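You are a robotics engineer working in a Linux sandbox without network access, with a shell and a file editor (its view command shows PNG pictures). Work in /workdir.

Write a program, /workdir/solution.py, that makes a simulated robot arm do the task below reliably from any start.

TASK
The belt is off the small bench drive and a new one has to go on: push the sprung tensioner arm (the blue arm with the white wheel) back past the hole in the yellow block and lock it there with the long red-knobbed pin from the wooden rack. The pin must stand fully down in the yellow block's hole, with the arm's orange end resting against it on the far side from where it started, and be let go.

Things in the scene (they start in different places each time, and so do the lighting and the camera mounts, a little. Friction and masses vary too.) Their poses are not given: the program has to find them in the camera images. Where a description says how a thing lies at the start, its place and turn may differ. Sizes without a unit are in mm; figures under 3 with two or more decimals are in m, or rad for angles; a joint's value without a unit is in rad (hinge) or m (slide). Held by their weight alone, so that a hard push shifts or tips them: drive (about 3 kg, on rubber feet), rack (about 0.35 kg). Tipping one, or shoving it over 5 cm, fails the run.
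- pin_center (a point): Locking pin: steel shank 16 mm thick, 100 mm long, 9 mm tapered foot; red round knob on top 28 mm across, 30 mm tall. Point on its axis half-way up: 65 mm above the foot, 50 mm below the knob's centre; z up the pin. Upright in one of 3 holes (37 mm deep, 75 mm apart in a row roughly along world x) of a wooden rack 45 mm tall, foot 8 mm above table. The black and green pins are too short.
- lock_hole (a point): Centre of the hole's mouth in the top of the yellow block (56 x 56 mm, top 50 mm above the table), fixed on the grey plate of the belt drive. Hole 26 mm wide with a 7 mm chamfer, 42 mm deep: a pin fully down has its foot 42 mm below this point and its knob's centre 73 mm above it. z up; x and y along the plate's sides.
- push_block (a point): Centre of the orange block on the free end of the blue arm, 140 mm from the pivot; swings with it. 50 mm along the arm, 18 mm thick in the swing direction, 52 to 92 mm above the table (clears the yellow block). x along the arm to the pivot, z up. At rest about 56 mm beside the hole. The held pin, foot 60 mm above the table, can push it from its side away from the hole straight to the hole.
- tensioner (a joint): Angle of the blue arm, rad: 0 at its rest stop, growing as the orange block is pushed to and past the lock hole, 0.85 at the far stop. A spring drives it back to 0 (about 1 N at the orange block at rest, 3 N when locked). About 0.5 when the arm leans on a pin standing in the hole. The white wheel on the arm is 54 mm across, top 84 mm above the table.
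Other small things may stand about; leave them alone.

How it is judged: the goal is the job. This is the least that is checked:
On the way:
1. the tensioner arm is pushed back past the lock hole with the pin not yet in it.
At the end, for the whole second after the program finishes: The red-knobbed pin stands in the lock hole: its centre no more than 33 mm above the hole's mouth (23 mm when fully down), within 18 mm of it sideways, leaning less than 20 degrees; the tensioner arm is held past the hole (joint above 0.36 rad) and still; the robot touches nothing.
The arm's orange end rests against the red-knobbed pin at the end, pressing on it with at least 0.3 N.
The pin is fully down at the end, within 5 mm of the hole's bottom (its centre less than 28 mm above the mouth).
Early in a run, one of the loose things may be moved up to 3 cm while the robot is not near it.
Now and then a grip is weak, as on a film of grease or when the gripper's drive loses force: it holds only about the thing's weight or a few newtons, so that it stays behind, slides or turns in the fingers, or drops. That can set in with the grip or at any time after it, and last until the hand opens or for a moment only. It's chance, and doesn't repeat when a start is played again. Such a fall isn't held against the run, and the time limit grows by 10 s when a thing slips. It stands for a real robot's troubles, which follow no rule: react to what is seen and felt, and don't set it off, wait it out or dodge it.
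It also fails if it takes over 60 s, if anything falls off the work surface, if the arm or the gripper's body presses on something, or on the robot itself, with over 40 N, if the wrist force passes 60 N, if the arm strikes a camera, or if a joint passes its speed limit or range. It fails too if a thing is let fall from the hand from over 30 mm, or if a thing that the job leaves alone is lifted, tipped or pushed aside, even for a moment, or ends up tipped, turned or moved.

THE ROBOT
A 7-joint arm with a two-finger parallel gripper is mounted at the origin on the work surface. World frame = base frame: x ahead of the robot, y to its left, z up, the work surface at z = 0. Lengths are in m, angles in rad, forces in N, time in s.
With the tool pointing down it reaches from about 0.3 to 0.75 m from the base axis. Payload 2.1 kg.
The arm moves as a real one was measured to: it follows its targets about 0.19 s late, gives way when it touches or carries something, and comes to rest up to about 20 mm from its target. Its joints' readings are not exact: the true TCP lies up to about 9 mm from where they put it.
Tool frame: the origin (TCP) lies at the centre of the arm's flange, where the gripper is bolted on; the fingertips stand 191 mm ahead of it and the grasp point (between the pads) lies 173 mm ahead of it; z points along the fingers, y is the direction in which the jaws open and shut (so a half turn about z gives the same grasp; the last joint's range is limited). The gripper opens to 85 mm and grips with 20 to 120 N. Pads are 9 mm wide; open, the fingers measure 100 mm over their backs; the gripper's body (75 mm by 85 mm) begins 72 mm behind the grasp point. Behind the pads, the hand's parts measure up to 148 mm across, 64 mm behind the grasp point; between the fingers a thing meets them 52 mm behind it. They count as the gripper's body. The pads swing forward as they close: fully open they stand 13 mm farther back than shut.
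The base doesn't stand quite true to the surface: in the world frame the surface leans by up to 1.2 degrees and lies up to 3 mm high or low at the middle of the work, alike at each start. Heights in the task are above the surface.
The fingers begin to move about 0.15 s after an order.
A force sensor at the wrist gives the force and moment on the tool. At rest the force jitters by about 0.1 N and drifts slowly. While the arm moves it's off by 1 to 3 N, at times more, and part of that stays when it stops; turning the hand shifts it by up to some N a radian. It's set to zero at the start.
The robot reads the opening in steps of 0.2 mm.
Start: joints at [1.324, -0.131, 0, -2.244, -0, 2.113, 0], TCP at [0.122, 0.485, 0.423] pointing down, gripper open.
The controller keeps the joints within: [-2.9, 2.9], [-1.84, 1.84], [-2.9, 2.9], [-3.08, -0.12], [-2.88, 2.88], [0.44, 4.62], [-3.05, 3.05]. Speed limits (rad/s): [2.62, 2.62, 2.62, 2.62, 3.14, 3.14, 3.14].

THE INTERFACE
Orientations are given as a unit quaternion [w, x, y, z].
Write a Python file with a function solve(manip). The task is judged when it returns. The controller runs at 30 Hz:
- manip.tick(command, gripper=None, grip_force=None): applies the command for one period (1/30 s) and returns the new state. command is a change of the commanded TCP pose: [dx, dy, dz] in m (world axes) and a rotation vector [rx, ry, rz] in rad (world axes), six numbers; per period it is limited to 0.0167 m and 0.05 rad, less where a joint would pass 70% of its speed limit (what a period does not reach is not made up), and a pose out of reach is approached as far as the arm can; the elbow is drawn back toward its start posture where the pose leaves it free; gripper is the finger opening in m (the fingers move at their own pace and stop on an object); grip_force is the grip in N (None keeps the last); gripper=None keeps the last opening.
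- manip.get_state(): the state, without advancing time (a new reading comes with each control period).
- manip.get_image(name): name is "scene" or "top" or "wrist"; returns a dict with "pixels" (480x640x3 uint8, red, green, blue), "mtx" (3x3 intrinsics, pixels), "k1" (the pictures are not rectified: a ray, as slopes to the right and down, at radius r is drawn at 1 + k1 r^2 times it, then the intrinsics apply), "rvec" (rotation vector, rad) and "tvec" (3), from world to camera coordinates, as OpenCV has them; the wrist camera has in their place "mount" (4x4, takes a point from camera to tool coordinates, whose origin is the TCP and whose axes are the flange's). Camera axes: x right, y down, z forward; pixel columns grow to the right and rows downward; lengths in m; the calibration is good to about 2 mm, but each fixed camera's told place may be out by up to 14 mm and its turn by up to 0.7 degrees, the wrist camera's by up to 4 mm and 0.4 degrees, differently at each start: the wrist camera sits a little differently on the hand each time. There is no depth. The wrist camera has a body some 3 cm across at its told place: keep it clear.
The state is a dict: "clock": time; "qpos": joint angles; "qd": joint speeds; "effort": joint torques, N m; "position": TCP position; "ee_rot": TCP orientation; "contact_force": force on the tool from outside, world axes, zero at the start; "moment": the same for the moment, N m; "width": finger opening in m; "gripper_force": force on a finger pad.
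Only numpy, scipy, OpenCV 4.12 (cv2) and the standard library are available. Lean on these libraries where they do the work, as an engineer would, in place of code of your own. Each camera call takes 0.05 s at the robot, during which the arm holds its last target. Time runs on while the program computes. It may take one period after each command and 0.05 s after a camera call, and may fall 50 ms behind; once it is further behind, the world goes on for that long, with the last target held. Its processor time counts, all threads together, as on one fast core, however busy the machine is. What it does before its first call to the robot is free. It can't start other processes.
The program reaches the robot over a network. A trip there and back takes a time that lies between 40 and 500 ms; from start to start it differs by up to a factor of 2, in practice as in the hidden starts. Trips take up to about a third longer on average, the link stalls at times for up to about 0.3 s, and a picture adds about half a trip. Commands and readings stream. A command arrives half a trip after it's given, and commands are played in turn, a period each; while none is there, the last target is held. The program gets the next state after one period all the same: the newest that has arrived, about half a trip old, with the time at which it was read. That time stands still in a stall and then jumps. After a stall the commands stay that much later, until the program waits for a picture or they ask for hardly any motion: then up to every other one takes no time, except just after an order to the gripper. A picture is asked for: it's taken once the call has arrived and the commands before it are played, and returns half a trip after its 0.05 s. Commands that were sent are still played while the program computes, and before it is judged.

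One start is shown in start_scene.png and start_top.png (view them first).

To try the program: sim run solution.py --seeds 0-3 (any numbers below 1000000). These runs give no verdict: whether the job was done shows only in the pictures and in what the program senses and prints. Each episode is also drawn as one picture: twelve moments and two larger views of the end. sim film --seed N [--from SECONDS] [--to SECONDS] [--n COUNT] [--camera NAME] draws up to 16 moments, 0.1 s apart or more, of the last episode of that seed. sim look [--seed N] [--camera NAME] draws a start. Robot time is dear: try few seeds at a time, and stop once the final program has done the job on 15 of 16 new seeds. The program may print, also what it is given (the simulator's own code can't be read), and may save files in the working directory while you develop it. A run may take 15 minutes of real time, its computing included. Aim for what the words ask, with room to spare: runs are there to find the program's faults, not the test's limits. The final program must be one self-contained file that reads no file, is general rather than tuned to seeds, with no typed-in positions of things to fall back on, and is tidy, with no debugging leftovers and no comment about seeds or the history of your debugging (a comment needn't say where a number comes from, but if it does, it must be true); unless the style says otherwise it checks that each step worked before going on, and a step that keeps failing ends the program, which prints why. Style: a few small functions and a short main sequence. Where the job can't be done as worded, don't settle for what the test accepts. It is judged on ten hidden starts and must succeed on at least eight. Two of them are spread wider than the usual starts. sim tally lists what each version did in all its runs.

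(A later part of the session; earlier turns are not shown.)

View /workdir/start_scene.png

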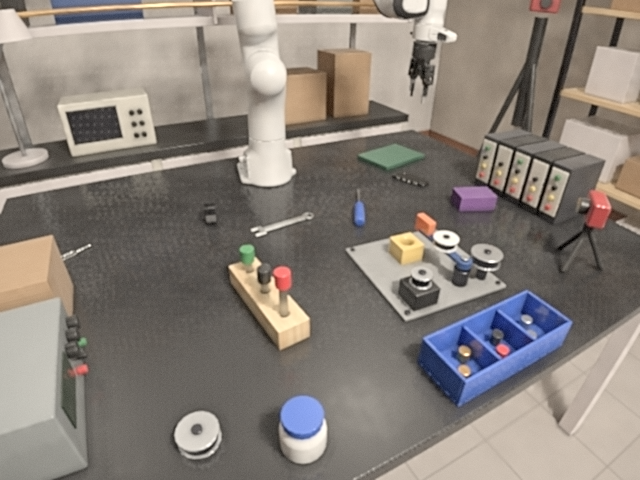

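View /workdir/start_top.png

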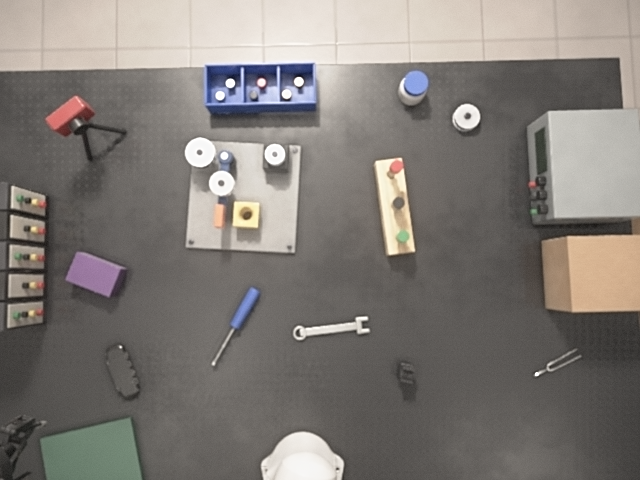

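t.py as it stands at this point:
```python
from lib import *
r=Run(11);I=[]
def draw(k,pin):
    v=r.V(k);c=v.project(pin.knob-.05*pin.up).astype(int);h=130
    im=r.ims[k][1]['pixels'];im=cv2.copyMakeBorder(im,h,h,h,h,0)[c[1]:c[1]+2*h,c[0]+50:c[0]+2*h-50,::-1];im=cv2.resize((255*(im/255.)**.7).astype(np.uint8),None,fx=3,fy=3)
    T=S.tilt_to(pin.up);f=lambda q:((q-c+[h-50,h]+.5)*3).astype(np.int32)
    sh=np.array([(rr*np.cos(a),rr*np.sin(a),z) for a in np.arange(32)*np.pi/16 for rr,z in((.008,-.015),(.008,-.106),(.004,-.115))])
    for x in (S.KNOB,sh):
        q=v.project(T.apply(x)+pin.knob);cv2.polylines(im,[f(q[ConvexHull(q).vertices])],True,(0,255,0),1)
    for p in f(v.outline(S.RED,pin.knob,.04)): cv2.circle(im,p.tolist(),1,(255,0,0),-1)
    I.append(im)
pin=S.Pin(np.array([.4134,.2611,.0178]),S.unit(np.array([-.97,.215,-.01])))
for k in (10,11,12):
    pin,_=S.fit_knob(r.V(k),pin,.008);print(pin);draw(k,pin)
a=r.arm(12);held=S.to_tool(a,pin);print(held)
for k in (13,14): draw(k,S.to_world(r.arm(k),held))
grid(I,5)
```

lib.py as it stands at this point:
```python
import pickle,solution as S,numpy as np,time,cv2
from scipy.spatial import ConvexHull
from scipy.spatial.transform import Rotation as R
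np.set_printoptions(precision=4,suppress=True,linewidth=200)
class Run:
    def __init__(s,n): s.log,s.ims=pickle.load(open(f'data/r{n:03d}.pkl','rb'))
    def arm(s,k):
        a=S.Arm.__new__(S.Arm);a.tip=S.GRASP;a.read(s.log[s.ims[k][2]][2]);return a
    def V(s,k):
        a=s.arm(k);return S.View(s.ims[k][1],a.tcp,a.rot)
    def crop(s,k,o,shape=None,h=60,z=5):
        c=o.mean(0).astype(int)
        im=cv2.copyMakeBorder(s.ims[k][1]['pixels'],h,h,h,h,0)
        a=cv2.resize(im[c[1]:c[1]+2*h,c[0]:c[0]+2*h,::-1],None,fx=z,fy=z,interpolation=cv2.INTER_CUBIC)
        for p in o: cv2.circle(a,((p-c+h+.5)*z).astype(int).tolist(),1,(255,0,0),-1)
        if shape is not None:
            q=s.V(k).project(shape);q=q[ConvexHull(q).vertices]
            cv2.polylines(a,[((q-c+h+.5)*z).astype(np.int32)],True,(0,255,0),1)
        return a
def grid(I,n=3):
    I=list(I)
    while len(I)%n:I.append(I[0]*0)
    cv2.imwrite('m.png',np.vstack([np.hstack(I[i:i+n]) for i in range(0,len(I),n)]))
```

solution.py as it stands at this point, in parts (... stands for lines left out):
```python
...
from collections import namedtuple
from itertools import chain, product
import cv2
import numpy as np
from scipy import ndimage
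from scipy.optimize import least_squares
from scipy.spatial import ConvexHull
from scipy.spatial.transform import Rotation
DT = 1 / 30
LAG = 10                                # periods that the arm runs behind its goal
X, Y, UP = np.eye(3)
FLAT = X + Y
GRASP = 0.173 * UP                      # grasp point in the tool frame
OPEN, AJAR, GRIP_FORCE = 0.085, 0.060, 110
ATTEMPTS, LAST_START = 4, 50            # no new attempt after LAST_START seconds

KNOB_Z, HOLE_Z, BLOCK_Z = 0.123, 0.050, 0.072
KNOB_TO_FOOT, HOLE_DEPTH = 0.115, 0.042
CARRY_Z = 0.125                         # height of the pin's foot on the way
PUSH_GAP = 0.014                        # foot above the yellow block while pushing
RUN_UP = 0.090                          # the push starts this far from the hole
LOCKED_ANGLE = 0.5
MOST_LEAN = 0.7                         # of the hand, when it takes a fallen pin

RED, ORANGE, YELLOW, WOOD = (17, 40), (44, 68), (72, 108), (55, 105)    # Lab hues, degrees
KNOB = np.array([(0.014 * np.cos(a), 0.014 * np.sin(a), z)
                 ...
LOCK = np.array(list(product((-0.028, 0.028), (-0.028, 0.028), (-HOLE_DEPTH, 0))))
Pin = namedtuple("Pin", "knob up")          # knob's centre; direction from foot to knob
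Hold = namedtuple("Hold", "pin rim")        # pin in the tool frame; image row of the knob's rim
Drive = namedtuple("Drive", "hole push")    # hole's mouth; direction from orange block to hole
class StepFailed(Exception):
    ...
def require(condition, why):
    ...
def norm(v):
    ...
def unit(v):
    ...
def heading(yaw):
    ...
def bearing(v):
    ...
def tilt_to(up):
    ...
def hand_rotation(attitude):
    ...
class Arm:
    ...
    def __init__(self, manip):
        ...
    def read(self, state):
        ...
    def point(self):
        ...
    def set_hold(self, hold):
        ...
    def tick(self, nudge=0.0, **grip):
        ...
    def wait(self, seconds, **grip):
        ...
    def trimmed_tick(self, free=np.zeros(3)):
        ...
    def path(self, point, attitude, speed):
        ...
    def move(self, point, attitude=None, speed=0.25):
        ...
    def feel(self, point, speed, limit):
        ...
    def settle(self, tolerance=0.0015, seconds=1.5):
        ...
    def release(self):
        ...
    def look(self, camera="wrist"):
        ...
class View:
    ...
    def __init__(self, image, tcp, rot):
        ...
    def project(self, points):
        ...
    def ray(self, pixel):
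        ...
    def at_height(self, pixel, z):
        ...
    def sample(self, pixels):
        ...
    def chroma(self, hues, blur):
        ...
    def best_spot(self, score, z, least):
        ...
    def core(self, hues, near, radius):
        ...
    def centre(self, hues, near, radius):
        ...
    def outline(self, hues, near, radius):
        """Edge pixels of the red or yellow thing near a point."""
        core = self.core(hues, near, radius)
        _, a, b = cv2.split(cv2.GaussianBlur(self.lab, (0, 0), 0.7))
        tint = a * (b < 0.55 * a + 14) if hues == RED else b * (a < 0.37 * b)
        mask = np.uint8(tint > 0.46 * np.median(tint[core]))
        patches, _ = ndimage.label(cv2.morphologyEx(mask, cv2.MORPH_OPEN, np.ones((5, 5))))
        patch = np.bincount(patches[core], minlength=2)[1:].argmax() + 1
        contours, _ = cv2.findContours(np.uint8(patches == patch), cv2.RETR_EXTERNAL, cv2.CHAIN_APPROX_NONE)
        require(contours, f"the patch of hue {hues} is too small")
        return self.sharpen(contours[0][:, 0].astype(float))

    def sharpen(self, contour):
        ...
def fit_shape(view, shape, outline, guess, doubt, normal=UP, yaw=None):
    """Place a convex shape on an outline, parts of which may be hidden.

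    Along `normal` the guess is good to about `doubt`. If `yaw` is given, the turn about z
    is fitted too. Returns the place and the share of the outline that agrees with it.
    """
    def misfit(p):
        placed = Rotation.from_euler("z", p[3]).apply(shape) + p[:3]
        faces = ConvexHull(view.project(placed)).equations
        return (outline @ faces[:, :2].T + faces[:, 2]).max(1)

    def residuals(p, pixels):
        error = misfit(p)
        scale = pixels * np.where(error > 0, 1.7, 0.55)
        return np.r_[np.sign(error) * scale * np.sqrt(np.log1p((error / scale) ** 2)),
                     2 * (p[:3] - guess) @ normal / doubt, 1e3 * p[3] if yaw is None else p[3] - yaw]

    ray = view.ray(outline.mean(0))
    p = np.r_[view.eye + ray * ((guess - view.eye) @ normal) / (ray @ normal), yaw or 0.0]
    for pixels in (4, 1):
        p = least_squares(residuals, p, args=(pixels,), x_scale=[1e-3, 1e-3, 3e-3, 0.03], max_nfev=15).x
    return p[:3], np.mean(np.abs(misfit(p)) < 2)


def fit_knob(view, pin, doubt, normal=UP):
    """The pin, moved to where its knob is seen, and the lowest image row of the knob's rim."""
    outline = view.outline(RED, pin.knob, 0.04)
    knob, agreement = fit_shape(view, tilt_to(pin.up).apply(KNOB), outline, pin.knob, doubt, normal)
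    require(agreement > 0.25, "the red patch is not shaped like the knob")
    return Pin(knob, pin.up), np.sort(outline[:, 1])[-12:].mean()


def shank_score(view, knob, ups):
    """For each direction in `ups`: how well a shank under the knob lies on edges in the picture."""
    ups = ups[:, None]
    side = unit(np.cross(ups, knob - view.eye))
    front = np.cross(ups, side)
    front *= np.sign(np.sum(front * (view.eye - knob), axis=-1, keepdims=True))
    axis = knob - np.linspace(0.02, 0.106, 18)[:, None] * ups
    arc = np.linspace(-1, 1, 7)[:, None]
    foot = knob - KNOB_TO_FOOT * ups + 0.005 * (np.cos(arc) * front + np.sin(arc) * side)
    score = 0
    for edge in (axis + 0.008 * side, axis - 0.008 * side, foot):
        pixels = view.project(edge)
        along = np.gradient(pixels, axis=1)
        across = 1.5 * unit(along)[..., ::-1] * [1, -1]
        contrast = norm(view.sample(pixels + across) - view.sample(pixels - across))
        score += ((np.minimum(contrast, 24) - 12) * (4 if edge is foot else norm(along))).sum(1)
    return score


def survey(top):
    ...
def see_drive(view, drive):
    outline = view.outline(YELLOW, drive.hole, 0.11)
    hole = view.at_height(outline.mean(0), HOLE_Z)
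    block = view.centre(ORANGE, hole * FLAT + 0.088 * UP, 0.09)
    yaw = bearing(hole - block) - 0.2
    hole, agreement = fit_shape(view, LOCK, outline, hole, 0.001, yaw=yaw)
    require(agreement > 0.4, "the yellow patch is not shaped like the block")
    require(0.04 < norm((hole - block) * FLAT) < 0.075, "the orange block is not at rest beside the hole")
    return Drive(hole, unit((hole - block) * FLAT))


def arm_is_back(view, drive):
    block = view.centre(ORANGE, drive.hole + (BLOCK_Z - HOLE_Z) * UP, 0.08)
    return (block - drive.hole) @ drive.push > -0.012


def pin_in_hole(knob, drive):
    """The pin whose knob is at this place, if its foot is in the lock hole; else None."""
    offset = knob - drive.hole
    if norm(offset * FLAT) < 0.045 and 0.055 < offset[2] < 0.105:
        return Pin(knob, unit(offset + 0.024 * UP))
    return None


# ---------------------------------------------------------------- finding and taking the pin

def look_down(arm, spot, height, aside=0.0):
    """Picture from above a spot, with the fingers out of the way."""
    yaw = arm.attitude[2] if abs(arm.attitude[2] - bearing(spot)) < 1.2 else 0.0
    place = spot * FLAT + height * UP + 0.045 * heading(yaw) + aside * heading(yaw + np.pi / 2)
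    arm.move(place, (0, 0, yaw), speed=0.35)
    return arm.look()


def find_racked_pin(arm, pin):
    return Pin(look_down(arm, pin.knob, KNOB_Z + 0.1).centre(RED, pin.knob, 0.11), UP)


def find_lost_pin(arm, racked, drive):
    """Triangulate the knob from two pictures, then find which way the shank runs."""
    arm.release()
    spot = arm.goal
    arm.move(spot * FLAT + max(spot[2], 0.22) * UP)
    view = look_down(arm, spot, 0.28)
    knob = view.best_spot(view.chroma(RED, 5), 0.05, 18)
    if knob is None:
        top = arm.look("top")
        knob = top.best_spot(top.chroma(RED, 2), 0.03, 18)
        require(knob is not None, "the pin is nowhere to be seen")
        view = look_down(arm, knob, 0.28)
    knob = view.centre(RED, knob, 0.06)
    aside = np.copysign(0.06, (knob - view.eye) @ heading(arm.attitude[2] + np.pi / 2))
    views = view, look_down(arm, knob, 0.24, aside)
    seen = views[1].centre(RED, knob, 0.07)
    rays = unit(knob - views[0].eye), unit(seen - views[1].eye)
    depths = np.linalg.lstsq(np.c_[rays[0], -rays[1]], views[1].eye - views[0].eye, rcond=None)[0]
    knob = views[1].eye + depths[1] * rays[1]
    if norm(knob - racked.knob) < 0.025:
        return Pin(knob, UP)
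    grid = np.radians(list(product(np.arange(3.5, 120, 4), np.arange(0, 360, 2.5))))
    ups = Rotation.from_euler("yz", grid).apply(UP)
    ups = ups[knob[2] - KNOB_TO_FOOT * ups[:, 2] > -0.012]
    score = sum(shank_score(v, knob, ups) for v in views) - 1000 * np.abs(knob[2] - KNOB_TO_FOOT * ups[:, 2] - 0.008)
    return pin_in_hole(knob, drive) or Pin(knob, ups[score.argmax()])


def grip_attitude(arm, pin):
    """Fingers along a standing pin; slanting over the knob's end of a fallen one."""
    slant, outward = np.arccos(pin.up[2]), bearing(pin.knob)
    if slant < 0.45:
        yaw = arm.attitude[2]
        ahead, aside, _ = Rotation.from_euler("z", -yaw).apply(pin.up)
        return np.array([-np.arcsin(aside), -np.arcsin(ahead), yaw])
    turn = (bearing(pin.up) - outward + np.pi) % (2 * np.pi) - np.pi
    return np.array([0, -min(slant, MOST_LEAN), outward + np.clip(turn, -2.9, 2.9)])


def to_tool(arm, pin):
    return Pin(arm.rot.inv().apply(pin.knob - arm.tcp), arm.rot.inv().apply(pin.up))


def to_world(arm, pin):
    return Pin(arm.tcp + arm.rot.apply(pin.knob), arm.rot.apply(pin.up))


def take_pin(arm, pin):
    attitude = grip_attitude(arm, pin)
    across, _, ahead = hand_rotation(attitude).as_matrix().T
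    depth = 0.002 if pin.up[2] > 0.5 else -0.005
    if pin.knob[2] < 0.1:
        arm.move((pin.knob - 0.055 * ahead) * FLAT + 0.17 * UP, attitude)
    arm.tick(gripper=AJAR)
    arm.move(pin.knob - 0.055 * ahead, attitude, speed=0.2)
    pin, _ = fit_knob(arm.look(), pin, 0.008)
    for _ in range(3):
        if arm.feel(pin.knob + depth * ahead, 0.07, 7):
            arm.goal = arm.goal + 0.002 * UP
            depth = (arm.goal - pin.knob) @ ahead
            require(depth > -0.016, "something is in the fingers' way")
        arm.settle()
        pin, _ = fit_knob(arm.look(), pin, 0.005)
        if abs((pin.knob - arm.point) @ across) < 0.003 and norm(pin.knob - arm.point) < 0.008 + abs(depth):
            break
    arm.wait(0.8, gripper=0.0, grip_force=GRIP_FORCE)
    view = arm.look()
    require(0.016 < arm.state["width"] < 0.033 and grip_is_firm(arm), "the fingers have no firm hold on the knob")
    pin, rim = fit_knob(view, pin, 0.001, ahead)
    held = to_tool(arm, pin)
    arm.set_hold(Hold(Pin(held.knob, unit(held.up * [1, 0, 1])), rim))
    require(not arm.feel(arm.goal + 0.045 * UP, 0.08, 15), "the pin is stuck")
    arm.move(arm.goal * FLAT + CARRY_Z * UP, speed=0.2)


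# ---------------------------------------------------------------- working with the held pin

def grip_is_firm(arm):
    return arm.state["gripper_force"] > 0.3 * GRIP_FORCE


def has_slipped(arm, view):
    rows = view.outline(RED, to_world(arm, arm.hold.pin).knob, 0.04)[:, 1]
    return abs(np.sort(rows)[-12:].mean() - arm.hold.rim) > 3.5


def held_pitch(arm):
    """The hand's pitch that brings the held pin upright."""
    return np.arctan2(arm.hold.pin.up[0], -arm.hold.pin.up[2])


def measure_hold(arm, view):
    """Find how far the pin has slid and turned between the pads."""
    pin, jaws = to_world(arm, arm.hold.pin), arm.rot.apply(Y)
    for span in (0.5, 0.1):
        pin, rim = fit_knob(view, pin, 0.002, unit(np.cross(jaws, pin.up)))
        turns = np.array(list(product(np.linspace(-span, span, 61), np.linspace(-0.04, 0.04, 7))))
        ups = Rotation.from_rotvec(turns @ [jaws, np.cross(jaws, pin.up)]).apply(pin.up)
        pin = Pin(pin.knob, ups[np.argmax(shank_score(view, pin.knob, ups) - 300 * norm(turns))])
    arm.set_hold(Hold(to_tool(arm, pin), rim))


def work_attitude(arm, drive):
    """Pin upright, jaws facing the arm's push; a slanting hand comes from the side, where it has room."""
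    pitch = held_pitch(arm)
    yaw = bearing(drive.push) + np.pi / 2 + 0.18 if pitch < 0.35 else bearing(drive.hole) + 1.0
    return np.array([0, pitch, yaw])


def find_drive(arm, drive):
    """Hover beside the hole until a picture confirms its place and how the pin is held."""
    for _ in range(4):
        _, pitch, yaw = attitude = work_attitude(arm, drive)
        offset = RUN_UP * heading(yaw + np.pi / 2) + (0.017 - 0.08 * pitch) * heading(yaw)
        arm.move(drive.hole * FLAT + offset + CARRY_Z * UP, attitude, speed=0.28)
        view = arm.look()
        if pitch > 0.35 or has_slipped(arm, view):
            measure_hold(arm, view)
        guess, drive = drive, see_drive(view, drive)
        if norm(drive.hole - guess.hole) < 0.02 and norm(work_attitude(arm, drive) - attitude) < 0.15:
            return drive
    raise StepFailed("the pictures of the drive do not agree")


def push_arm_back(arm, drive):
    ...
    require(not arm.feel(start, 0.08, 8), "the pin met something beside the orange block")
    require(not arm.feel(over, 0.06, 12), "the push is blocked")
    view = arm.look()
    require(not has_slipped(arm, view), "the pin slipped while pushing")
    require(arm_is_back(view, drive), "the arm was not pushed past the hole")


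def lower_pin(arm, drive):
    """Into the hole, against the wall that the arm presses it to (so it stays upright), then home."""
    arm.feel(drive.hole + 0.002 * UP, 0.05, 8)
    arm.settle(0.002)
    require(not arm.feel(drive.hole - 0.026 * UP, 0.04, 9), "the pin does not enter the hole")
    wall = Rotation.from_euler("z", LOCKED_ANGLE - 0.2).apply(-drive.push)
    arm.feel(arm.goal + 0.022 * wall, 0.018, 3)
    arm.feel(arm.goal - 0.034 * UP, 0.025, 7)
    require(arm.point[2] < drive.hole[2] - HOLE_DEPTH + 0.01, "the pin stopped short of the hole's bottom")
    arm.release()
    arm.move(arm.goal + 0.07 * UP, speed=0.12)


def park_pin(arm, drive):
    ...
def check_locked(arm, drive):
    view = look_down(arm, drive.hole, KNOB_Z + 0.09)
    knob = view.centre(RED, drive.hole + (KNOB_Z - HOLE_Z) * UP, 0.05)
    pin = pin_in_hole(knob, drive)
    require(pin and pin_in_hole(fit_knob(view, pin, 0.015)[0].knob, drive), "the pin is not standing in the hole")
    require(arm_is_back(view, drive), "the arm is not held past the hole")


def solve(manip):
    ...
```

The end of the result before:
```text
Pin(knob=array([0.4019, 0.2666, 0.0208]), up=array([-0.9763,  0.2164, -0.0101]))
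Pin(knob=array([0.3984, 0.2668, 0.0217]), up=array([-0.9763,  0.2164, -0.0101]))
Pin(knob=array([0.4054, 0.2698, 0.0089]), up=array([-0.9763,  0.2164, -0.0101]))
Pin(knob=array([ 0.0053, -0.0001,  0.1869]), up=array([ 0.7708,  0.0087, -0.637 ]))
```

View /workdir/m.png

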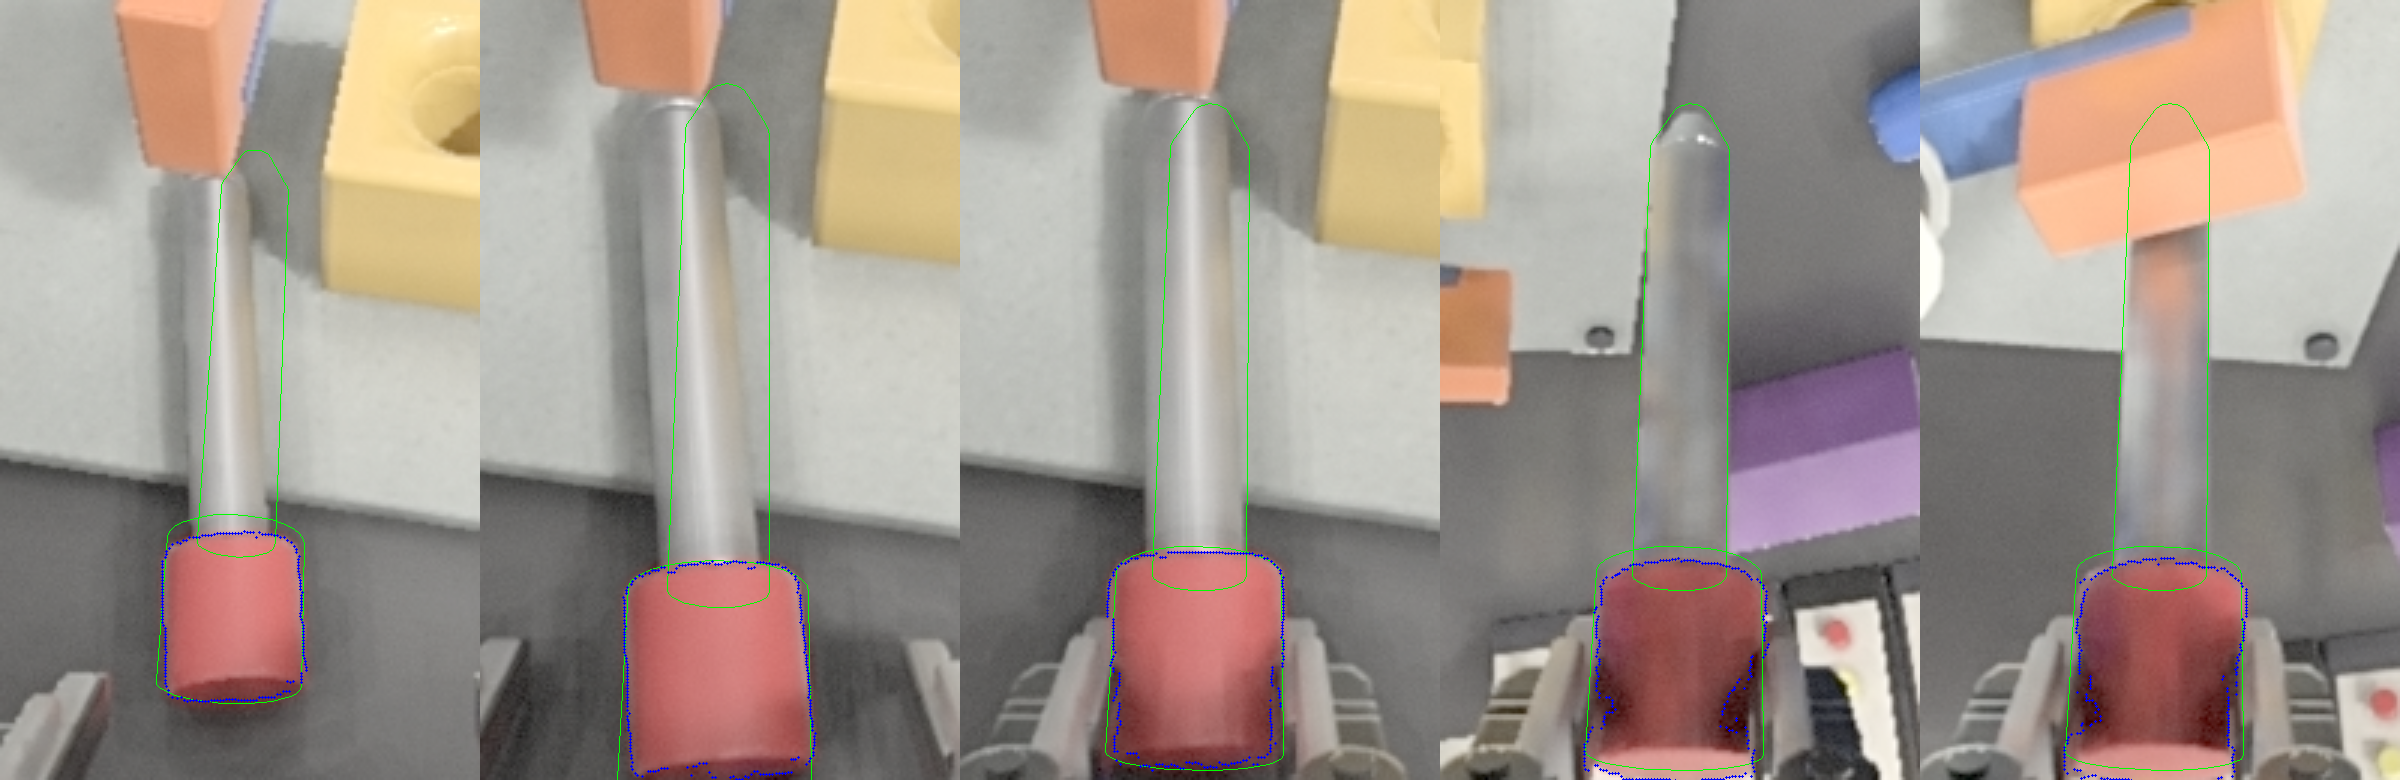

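```bash
cd /workdir; python3 - <<'E'
s=open('solution.py').read()
s=s.replace('''        _, a, b = cv2.split(cv2.GaussianBlur(self.lab, (0, 0), 0.7))
        tint = a * (b < 0.55 * a + 14) if hues''','''        light, a, b = cv2.split(cv2.GaussianBlur(self.lab, (0, 0), 0.7))
        tint = a * (b < 0.55 * a + 14) / (np.clip(light, 50, 140) + 50) if hues''')
open('solution.py','w').write(s)
E
python3 t.py; cp m.png m1.png; cat > t2.py <<'E'
from lib import *
for n in range(1,13):
    r=Run(n);out=[];z=[]
    for k in (2,3):
        v=r.V(k);a=r.arm(k);g=v.centre(S.RED,np.r_[a.point[:2],.123],.05);z.append(S.fit_knob(v,S.Pin(g,S.UP),.008)[0].knob[2]*1000)
    for k in range(4,len(r.ims)):
        a=r.arm(k)
        if r.ims[k][0]=='wrist' and .016<a.state['width']<.03:
            o=r.V(k).outline(S.RED,a.point,.04);out.append(np.sort(o[:,1])[-12:].mean())
    print(n,np.round(z,1),np.round(out,1))
I=[]
for n in range(1,12):
    r=Run(n);k=len(r.ims)-1-(n==1);v=r.V(k);p,d=S.survey(r.V(0))
    kk=6 if n<8 else 13 if n==11 else len(r.ims)-3
    d=S.see_drive(r.V(kk),d)
    o=v.outline(S.YELLOW,d.hole,.05)
    knob=v.centre(S.RED,d.hole+[0,0,.073],.05)
    for i in range(3):
        pin=S.pin_in_hole(knob,d);knob=pin.knob*S.FLAT+(d.hole[2]-.042+.115*pin.up[2]+.004*np.hypot(*pin.up[:2]))*S.UP
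        pin=S.fit_knob(v,S.Pin(knob,pin.up),.0003)[0];knob=pin.knob
    off=S.norm((knob-d.hole)*S.FLAT);print(n,'offset',round(off*1000,1),'lean if on rim',np.degrees(np.arctan((off-.0046)/(knob[2]-d.hole[2]+.007))).round(1))
    I.append(r.crop(k,v.outline(S.RED,knob,.04),S.tilt_to(pin.up).apply(S.KNOB)+knob,h=70,z=3))
grid(I,4)
E
python3 t2.py
```

View /workdir/m1.png

View /workdir/m.png

```text
Pin(knob=array([0.4009, 0.2666, 0.0216]), up=array([-0.9763,  0.2164, -0.0101]))
Pin(knob=array([0.4013, 0.2662, 0.0223]), up=array([-0.9763,  0.2164, -0.0101]))
Pin(knob=array([0.4038, 0.2704, 0.0138]), up=array([-0.9763,  0.2164, -0.0101]))
Pin(knob=array([0.0035, 0.    , 0.1821]), up=array([ 0.7708,  0.0087, -0.637 ]))
1 [119.1 119.9] [351.3 349.2 349.7 350.7 350.5 351.8]
2 [120.5 119.8] [345.2 345.  344.9 345.1 344.7 345.1]
3 [119.3 124. ] [352.6 352.5 352.4 352.6 351.5 352.8]
4 [119.8 120.3] [333.1 332.9 332.8 332.9 332.9 333.9]
5 [118.8 121. ] [348.  348.8 347.5 347.9 347.8 348.6]
6 [118.8 120.4] [344.4 344.3 344.5 344.3 344.1 346.8]
7 [123.4 127.6] [351.9 351.9 351.6 351.8 351.9 352.9]
8 [120.1 119.7] [347.  346.3 346.6]
9 [121.7 123.7] [348.9 349.  349.1 350.6]
10 [120.5 124.6] [354.9 355.1 355.8 355.4]
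11 [116.9 120.5] [349.6 349.4 349.7 334.3 337.9 338.5]
12 [121.4 125.4] [360.5 348.1 333.8 344.5 345.4 344.7]
1 offset 31.9 lean if on rim 20.0
2 offset 16.5 lean if on rim 8.6
3 offset 21.6 lean if on rim 12.3
Traceback (most recent call last):
  File "/workdir/t2.py", line 19, in <module>
    pin=S.pin_in_hole(knob,d);knob=pin.knob*S.FLAT+(d.hole[2]-.042+.115*pin.up[2]+.004*np.hypot(*pin.up[:2]))*S.UP
                                   ^^^^^^^^
AttributeError: 'NoneType' object has no attribute 'knob'
```

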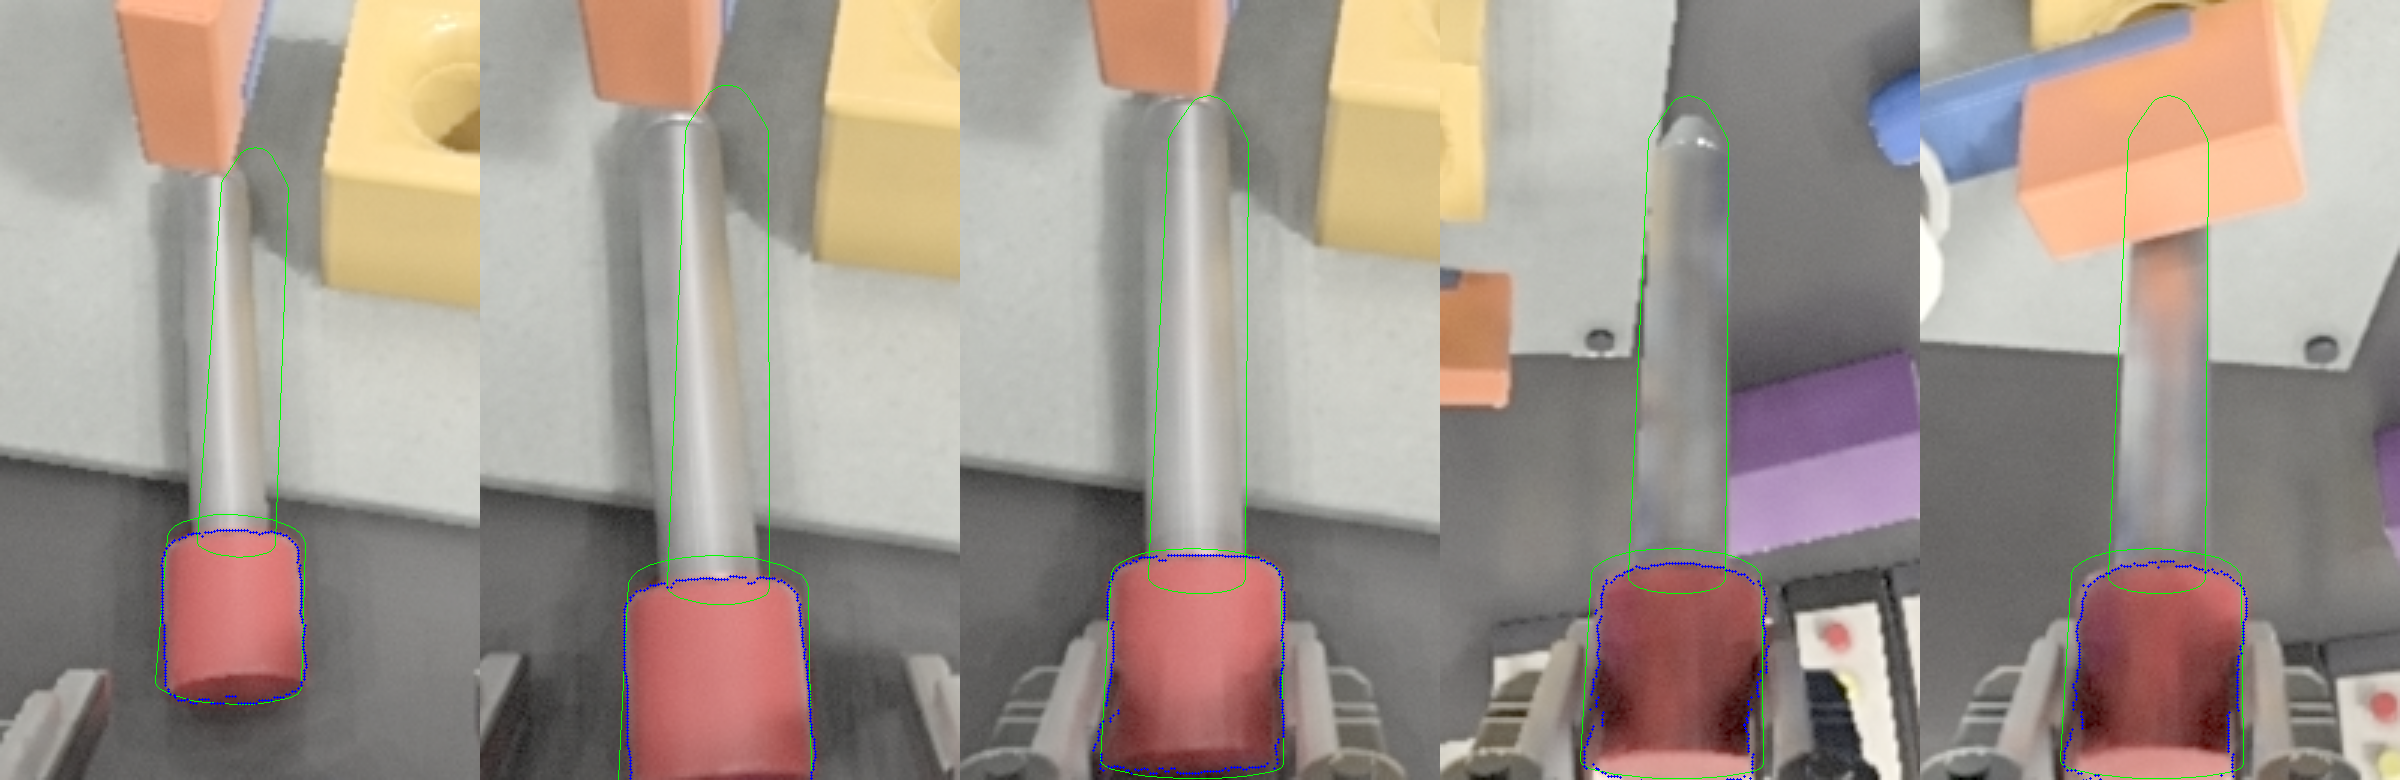

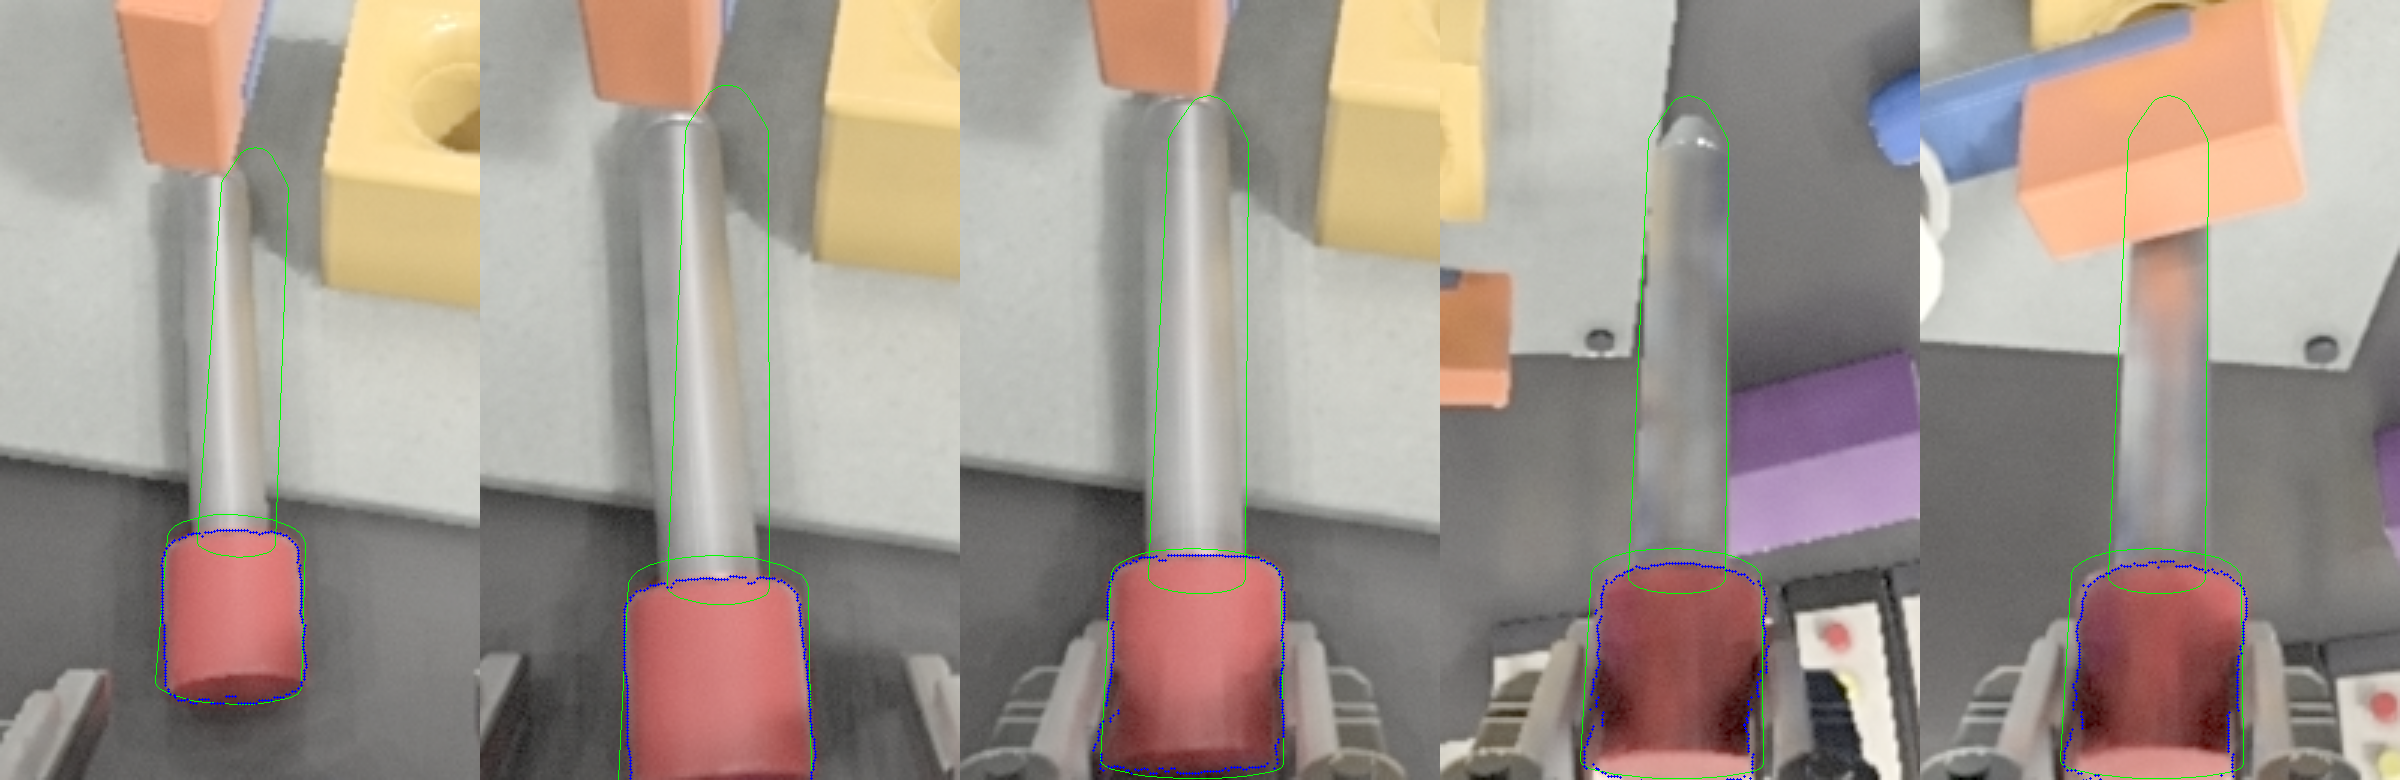

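```bash
cd /workdir; python3 - <<'E'
s=open('solution.py').read()
def rep(a,b):
    global s
    assert a in s,a
    s=s.replace(a,b)
rep('''    is fitted too. Returns the place and the share of the outline that agrees with it.''','''    is fitted too. Returns place, turn and the share of the outline that agrees with them.''')
rep("return p[:3], np.mean(np.abs(misfit(p)) < 2)",'return p[:3], Rotation.from_euler("z", p[3]), np.mean(np.abs(misfit(p)) < 2)')
rep("hole, agreement = fit_shape","hole, _, agreement = fit_shape")
a=s.index('def fit_knob');b=s.index('def shank_score')
s=s[:a]+'''def fit_knob(view, pin, doubt, normal=UP):
    """The pin, moved to where its knob is seen; one that lies flat is also turned to match."""
    knob, turn, agreement = fit_shape(view, tilt_to(pin.up).apply(KNOB), view.outline(RED, pin.knob, 0.04),
                                      pin.knob, doubt, normal, 0.0 if pin.up[2] < 0.5 else None)
    require(agreement > 0.25, "the red patch is not shaped like the knob")
    return Pin(knob, turn.apply(pin.up))


def rim_row(view, pin):
    """The lowest image row of the held knob, which shifts if the pin slides or turns."""
    return np.sort(view.outline(RED, pin.knob, 0.04)[:, 1])[-12:].mean()


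'''+s[b:]
a=s.index('def pin_in_hole');b=s.index('def look_down')
s=s[:a]+'''def pin_in_hole(knob, drive):
    """The pin whose knob is at about this place, if its foot is in the lock hole; else None."""
    offset = (knob - drive.hole) * FLAT
    if norm(offset) > 0.045 or not 0.045 < knob[2] - drive.hole[2] < 0.105:
        return None
    up = unit(offset + 0.095 * UP)
    return Pin(drive.hole + offset + (KNOB_TO_FOOT * up[2] - HOLE_DEPTH) * UP, up)


def fallen_pin(views, knob):
    """Find which way the shank runs from the knob, its foot most likely down on the table."""
    if knob[2] < 0.045:
        knob = views[-1].centre(RED, knob * FLAT + LYING_Z * UP, 0.04)
    grid = np.radians(list(product(np.arange(3, 120, 3), np.arange(0, 360, 2.5))))
    ups = Rotation.from_euler("yz", grid).apply(UP)
    ups = ups[knob[2] - KNOB_TO_FOOT * ups[:, 2] > -0.005]
    foot_z = knob[2] - KNOB_TO_FOOT * ups[:, 2]
    score = sum(shank_score(view, knob, ups) for view in views) - 12000 * np.abs(foot_z - 0.012)
    return Pin(knob, ups[score.argmax()])


# ---------------------------------------------------------------- finding and taking the pin

'''+s[b:]
rep("KNOB_Z, HOLE_Z, BLOCK_Z = 0.123, 0.050, 0.072","KNOB_Z, HOLE_Z, BLOCK_Z = 0.123, 0.050, 0.072\nLYING_Z = 0.018                         # the knob's centre, lying on the table or the plate")
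a=s.index('    if norm(knob - racked.knob) < 0.025');b=s.index('def grip_attitude')
s=s[:a]+'''    if knob[2] > 0.09 and norm((knob - racked.knob) * FLAT) < 0.02:
        return Pin(knob * FLAT + KNOB_Z * UP, UP)
    return pin_in_hole(knob, drive) or fallen_pin(views, knob)


'''+s[b:]
rep('"""Triangulate the knob from two pictures, then find which way the shank runs."""','"""Look around where the hand is and triangulate the knob from two pictures."""')
rep("np.copysign(0.06,","np.copysign(0.07,")
a=s.index('def take_pin');b=s.index('def grip_is_firm')
s=s[:a]+'''def reach_for(arm, pin):
    """Bring the pads round the knob, correcting from pictures; returns the pin as last seen."""
    attitude = grip_attitude(arm, pin)
    above = pin.knob - 0.055 * hand_rotation(attitude).apply(UP)
    arm.tick(gripper=AJAR)
    if above[2] < 0.15:
        arm.move(above * FLAT + 0.16 * UP, attitude)
    arm.move(above, attitude, speed=0.2)
    pin = fit_knob(arm.look(), pin, 0.004)
    attitude = grip_attitude(arm, pin)
    across, _, ahead = hand_rotation(attitude).as_matrix().T
    arm.move(pin.knob - 0.045 * ahead, attitude)
    depth = 0.002 if pin.up[2] > 0.5 else -0.003
    for _ in range(3):
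        if arm.feel(pin.knob + depth * ahead, 0.07, 7):
            arm.goal = arm.goal + 0.002 * UP
            depth = (arm.goal - pin.knob) @ ahead
            require(depth > -0.016, "something is in the fingers' way")
        arm.settle()
        pin = fit_knob(arm.look(), pin, 0.004)
        miss = pin.knob + depth * ahead - arm.point
        if abs(miss @ across) < 0.0035 and norm(miss) < 0.008:
            break
    return pin


def take_pin(arm, pin):
    pin = reach_for(arm, pin)
    arm.wait(0.8, gripper=0.0, grip_force=GRIP_FORCE)
    view = arm.look()
    require(0.016 < arm.state["width"] < 0.033 and grip_is_firm(arm), "the fingers have no firm hold on the knob")
    held = to_tool(arm, fit_knob(view, pin, 0.0004, arm.rot.apply(UP)))
    arm.set_hold(Hold(Pin(held.knob, unit(held.up * [1, 0, 1])), rim_row(view, pin)))
    require(not arm.feel(arm.goal + 0.045 * UP, 0.08, 15), "the pin is stuck")
    arm.move(arm.goal * FLAT + CARRY_Z * UP, speed=0.2)


# ---------------------------------------------------------------- working with the held pin

'''+s[b:]
a=s.index('def has_slipped');b=s.index('def find_drive')
s=s[:a]+'''def has_slipped(arm, view):
    return abs(rim_row(view, to_world(arm, arm.hold.pin)) - arm.hold.rim) > 4


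def measure_hold(arm, view):
    """Find how far the pin has slid and turned between the pads."""
    pin, jaws = to_world(arm, arm.hold.pin), arm.rot.apply(Y)
    expected = pin.up
    for span in (0.5, 0.1):
        between = unit(np.cross(jaws, pin.up))
        pin = fit_knob(view, pin, 0.001, between)
        turns = np.array(list(product(np.linspace(-span, span, 61), np.linspace(-span, span, 25) / 3)))
        ups = Rotation.from_rotvec(turns @ [jaws, between]).apply(pin.up)
        pin = Pin(pin.knob, ups[np.argmax(shank_score(view, pin.knob, ups) - 800 * norm(ups - expected))])
    arm.set_hold(Hold(to_tool(arm, pin), rim_row(view, pin)))


def work_attitude(arm, drive):
    """Pin upright, jaws facing the arm's push; a slanting hand comes from the side, where it has room."""
    x, y, z = arm.hold.pin.up
    roll, pitch = np.arctan2(y, -z), np.arcsin(x)
    yaw = bearing(drive.push) + np.pi / 2 + 0.18 if pitch < 0.35 else bearing(drive.hole) + 1.0
    return np.array([roll, pitch, yaw])


'''+s[b:]
rep('''    require(not arm.feel(drive.hole - 0.026 * UP, 0.04, 9), "the pin does not enter the hole")
''','''    enter_hole(arm, drive.hole - 0.026 * UP)
''')
rep('''def lower_pin(''','''def enter_hole(arm, target):
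    """Go down to the target, giving way sideways when the foot meets the chamfer."""
    free = arm.force
    for _ in range(3):
        if not arm.feel(target, 0.04, 9):
            return
        target = target + np.clip(0.002 * (arm.force - free) * FLAT, -0.007, 0.007)
        arm.move(target * FLAT + (arm.goal[2] + 0.008) * UP, speed=0.05)
        arm.settle(0.003, 0.8)
    raise StepFailed("the pin does not enter the hole")


def lower_pin(''')
rep("pin_in_hole(fit_knob(view, pin, 0.015)[0].knob, drive)","fit_knob(view, pin, 0.008).knob[2] < pin.knob[2] + 0.015")
open('solution.py','w').write(s)
E
sed -i 's/k=len(r.ims)-1-(n==1)/k=len(r.ims)-1-(n<8)/; s/,.008)\[0\].knob/,.008).knob/; s/,.0003)\[0\]/,.0003)/' t2.py; python3 t2.py | tail -11; python3 -c "
from lib import *
for up in ([.5,.15,-.85],[0,-.1,-1],[-.2,.1,-.9]):
  up=S.unit(np.array(up));x,y,z=up
  for sg in (1,-1): print(sg,S.hand_rotation([sg*np.arctan2(y,-z),np.arcsin(x),.7]).apply(up))
class A: attitude=[0,0,.5]
up=S.unit(np.array([.2,.15,1]));print(up,-S.hand_rotation(S.grip_attitude(A,S.Pin(np.array([.5,0,.1]),up))).apply(S.UP))
"
```

View /workdir/m.png

```text
1 offset 32.0 lean if on rim 20.0
2 offset 34.6 lean if on rim 21.9
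3 offset 34.5 lean if on rim 21.9
4 offset 32.1 lean if on rim 20.1
5 offset 29.2 lean if on rim 17.9
6 offset 7.8 lean if on rim 2.3
7 offset 30.5 lean if on rim 18.9
8 offset 13.1 lean if on rim 6.1
9 offset 12.4 lean if on rim 5.6
10 offset 12.8 lean if on rim 5.9
11 offset 20.8 lean if on rim 11.7
1 [ 0.2108 -0.2097  0.9548]
-1 [0. 0. 1.]
1 [-0.1276  0.1515  0.9802]
-1 [-0.  0.  1.]
1 [ 0.1342 -0.1673  0.9767]
-1 [-0. -0.  1.]
[0.194  0.1455 0.9701] [0.1939 0.1455 0.9702]
```

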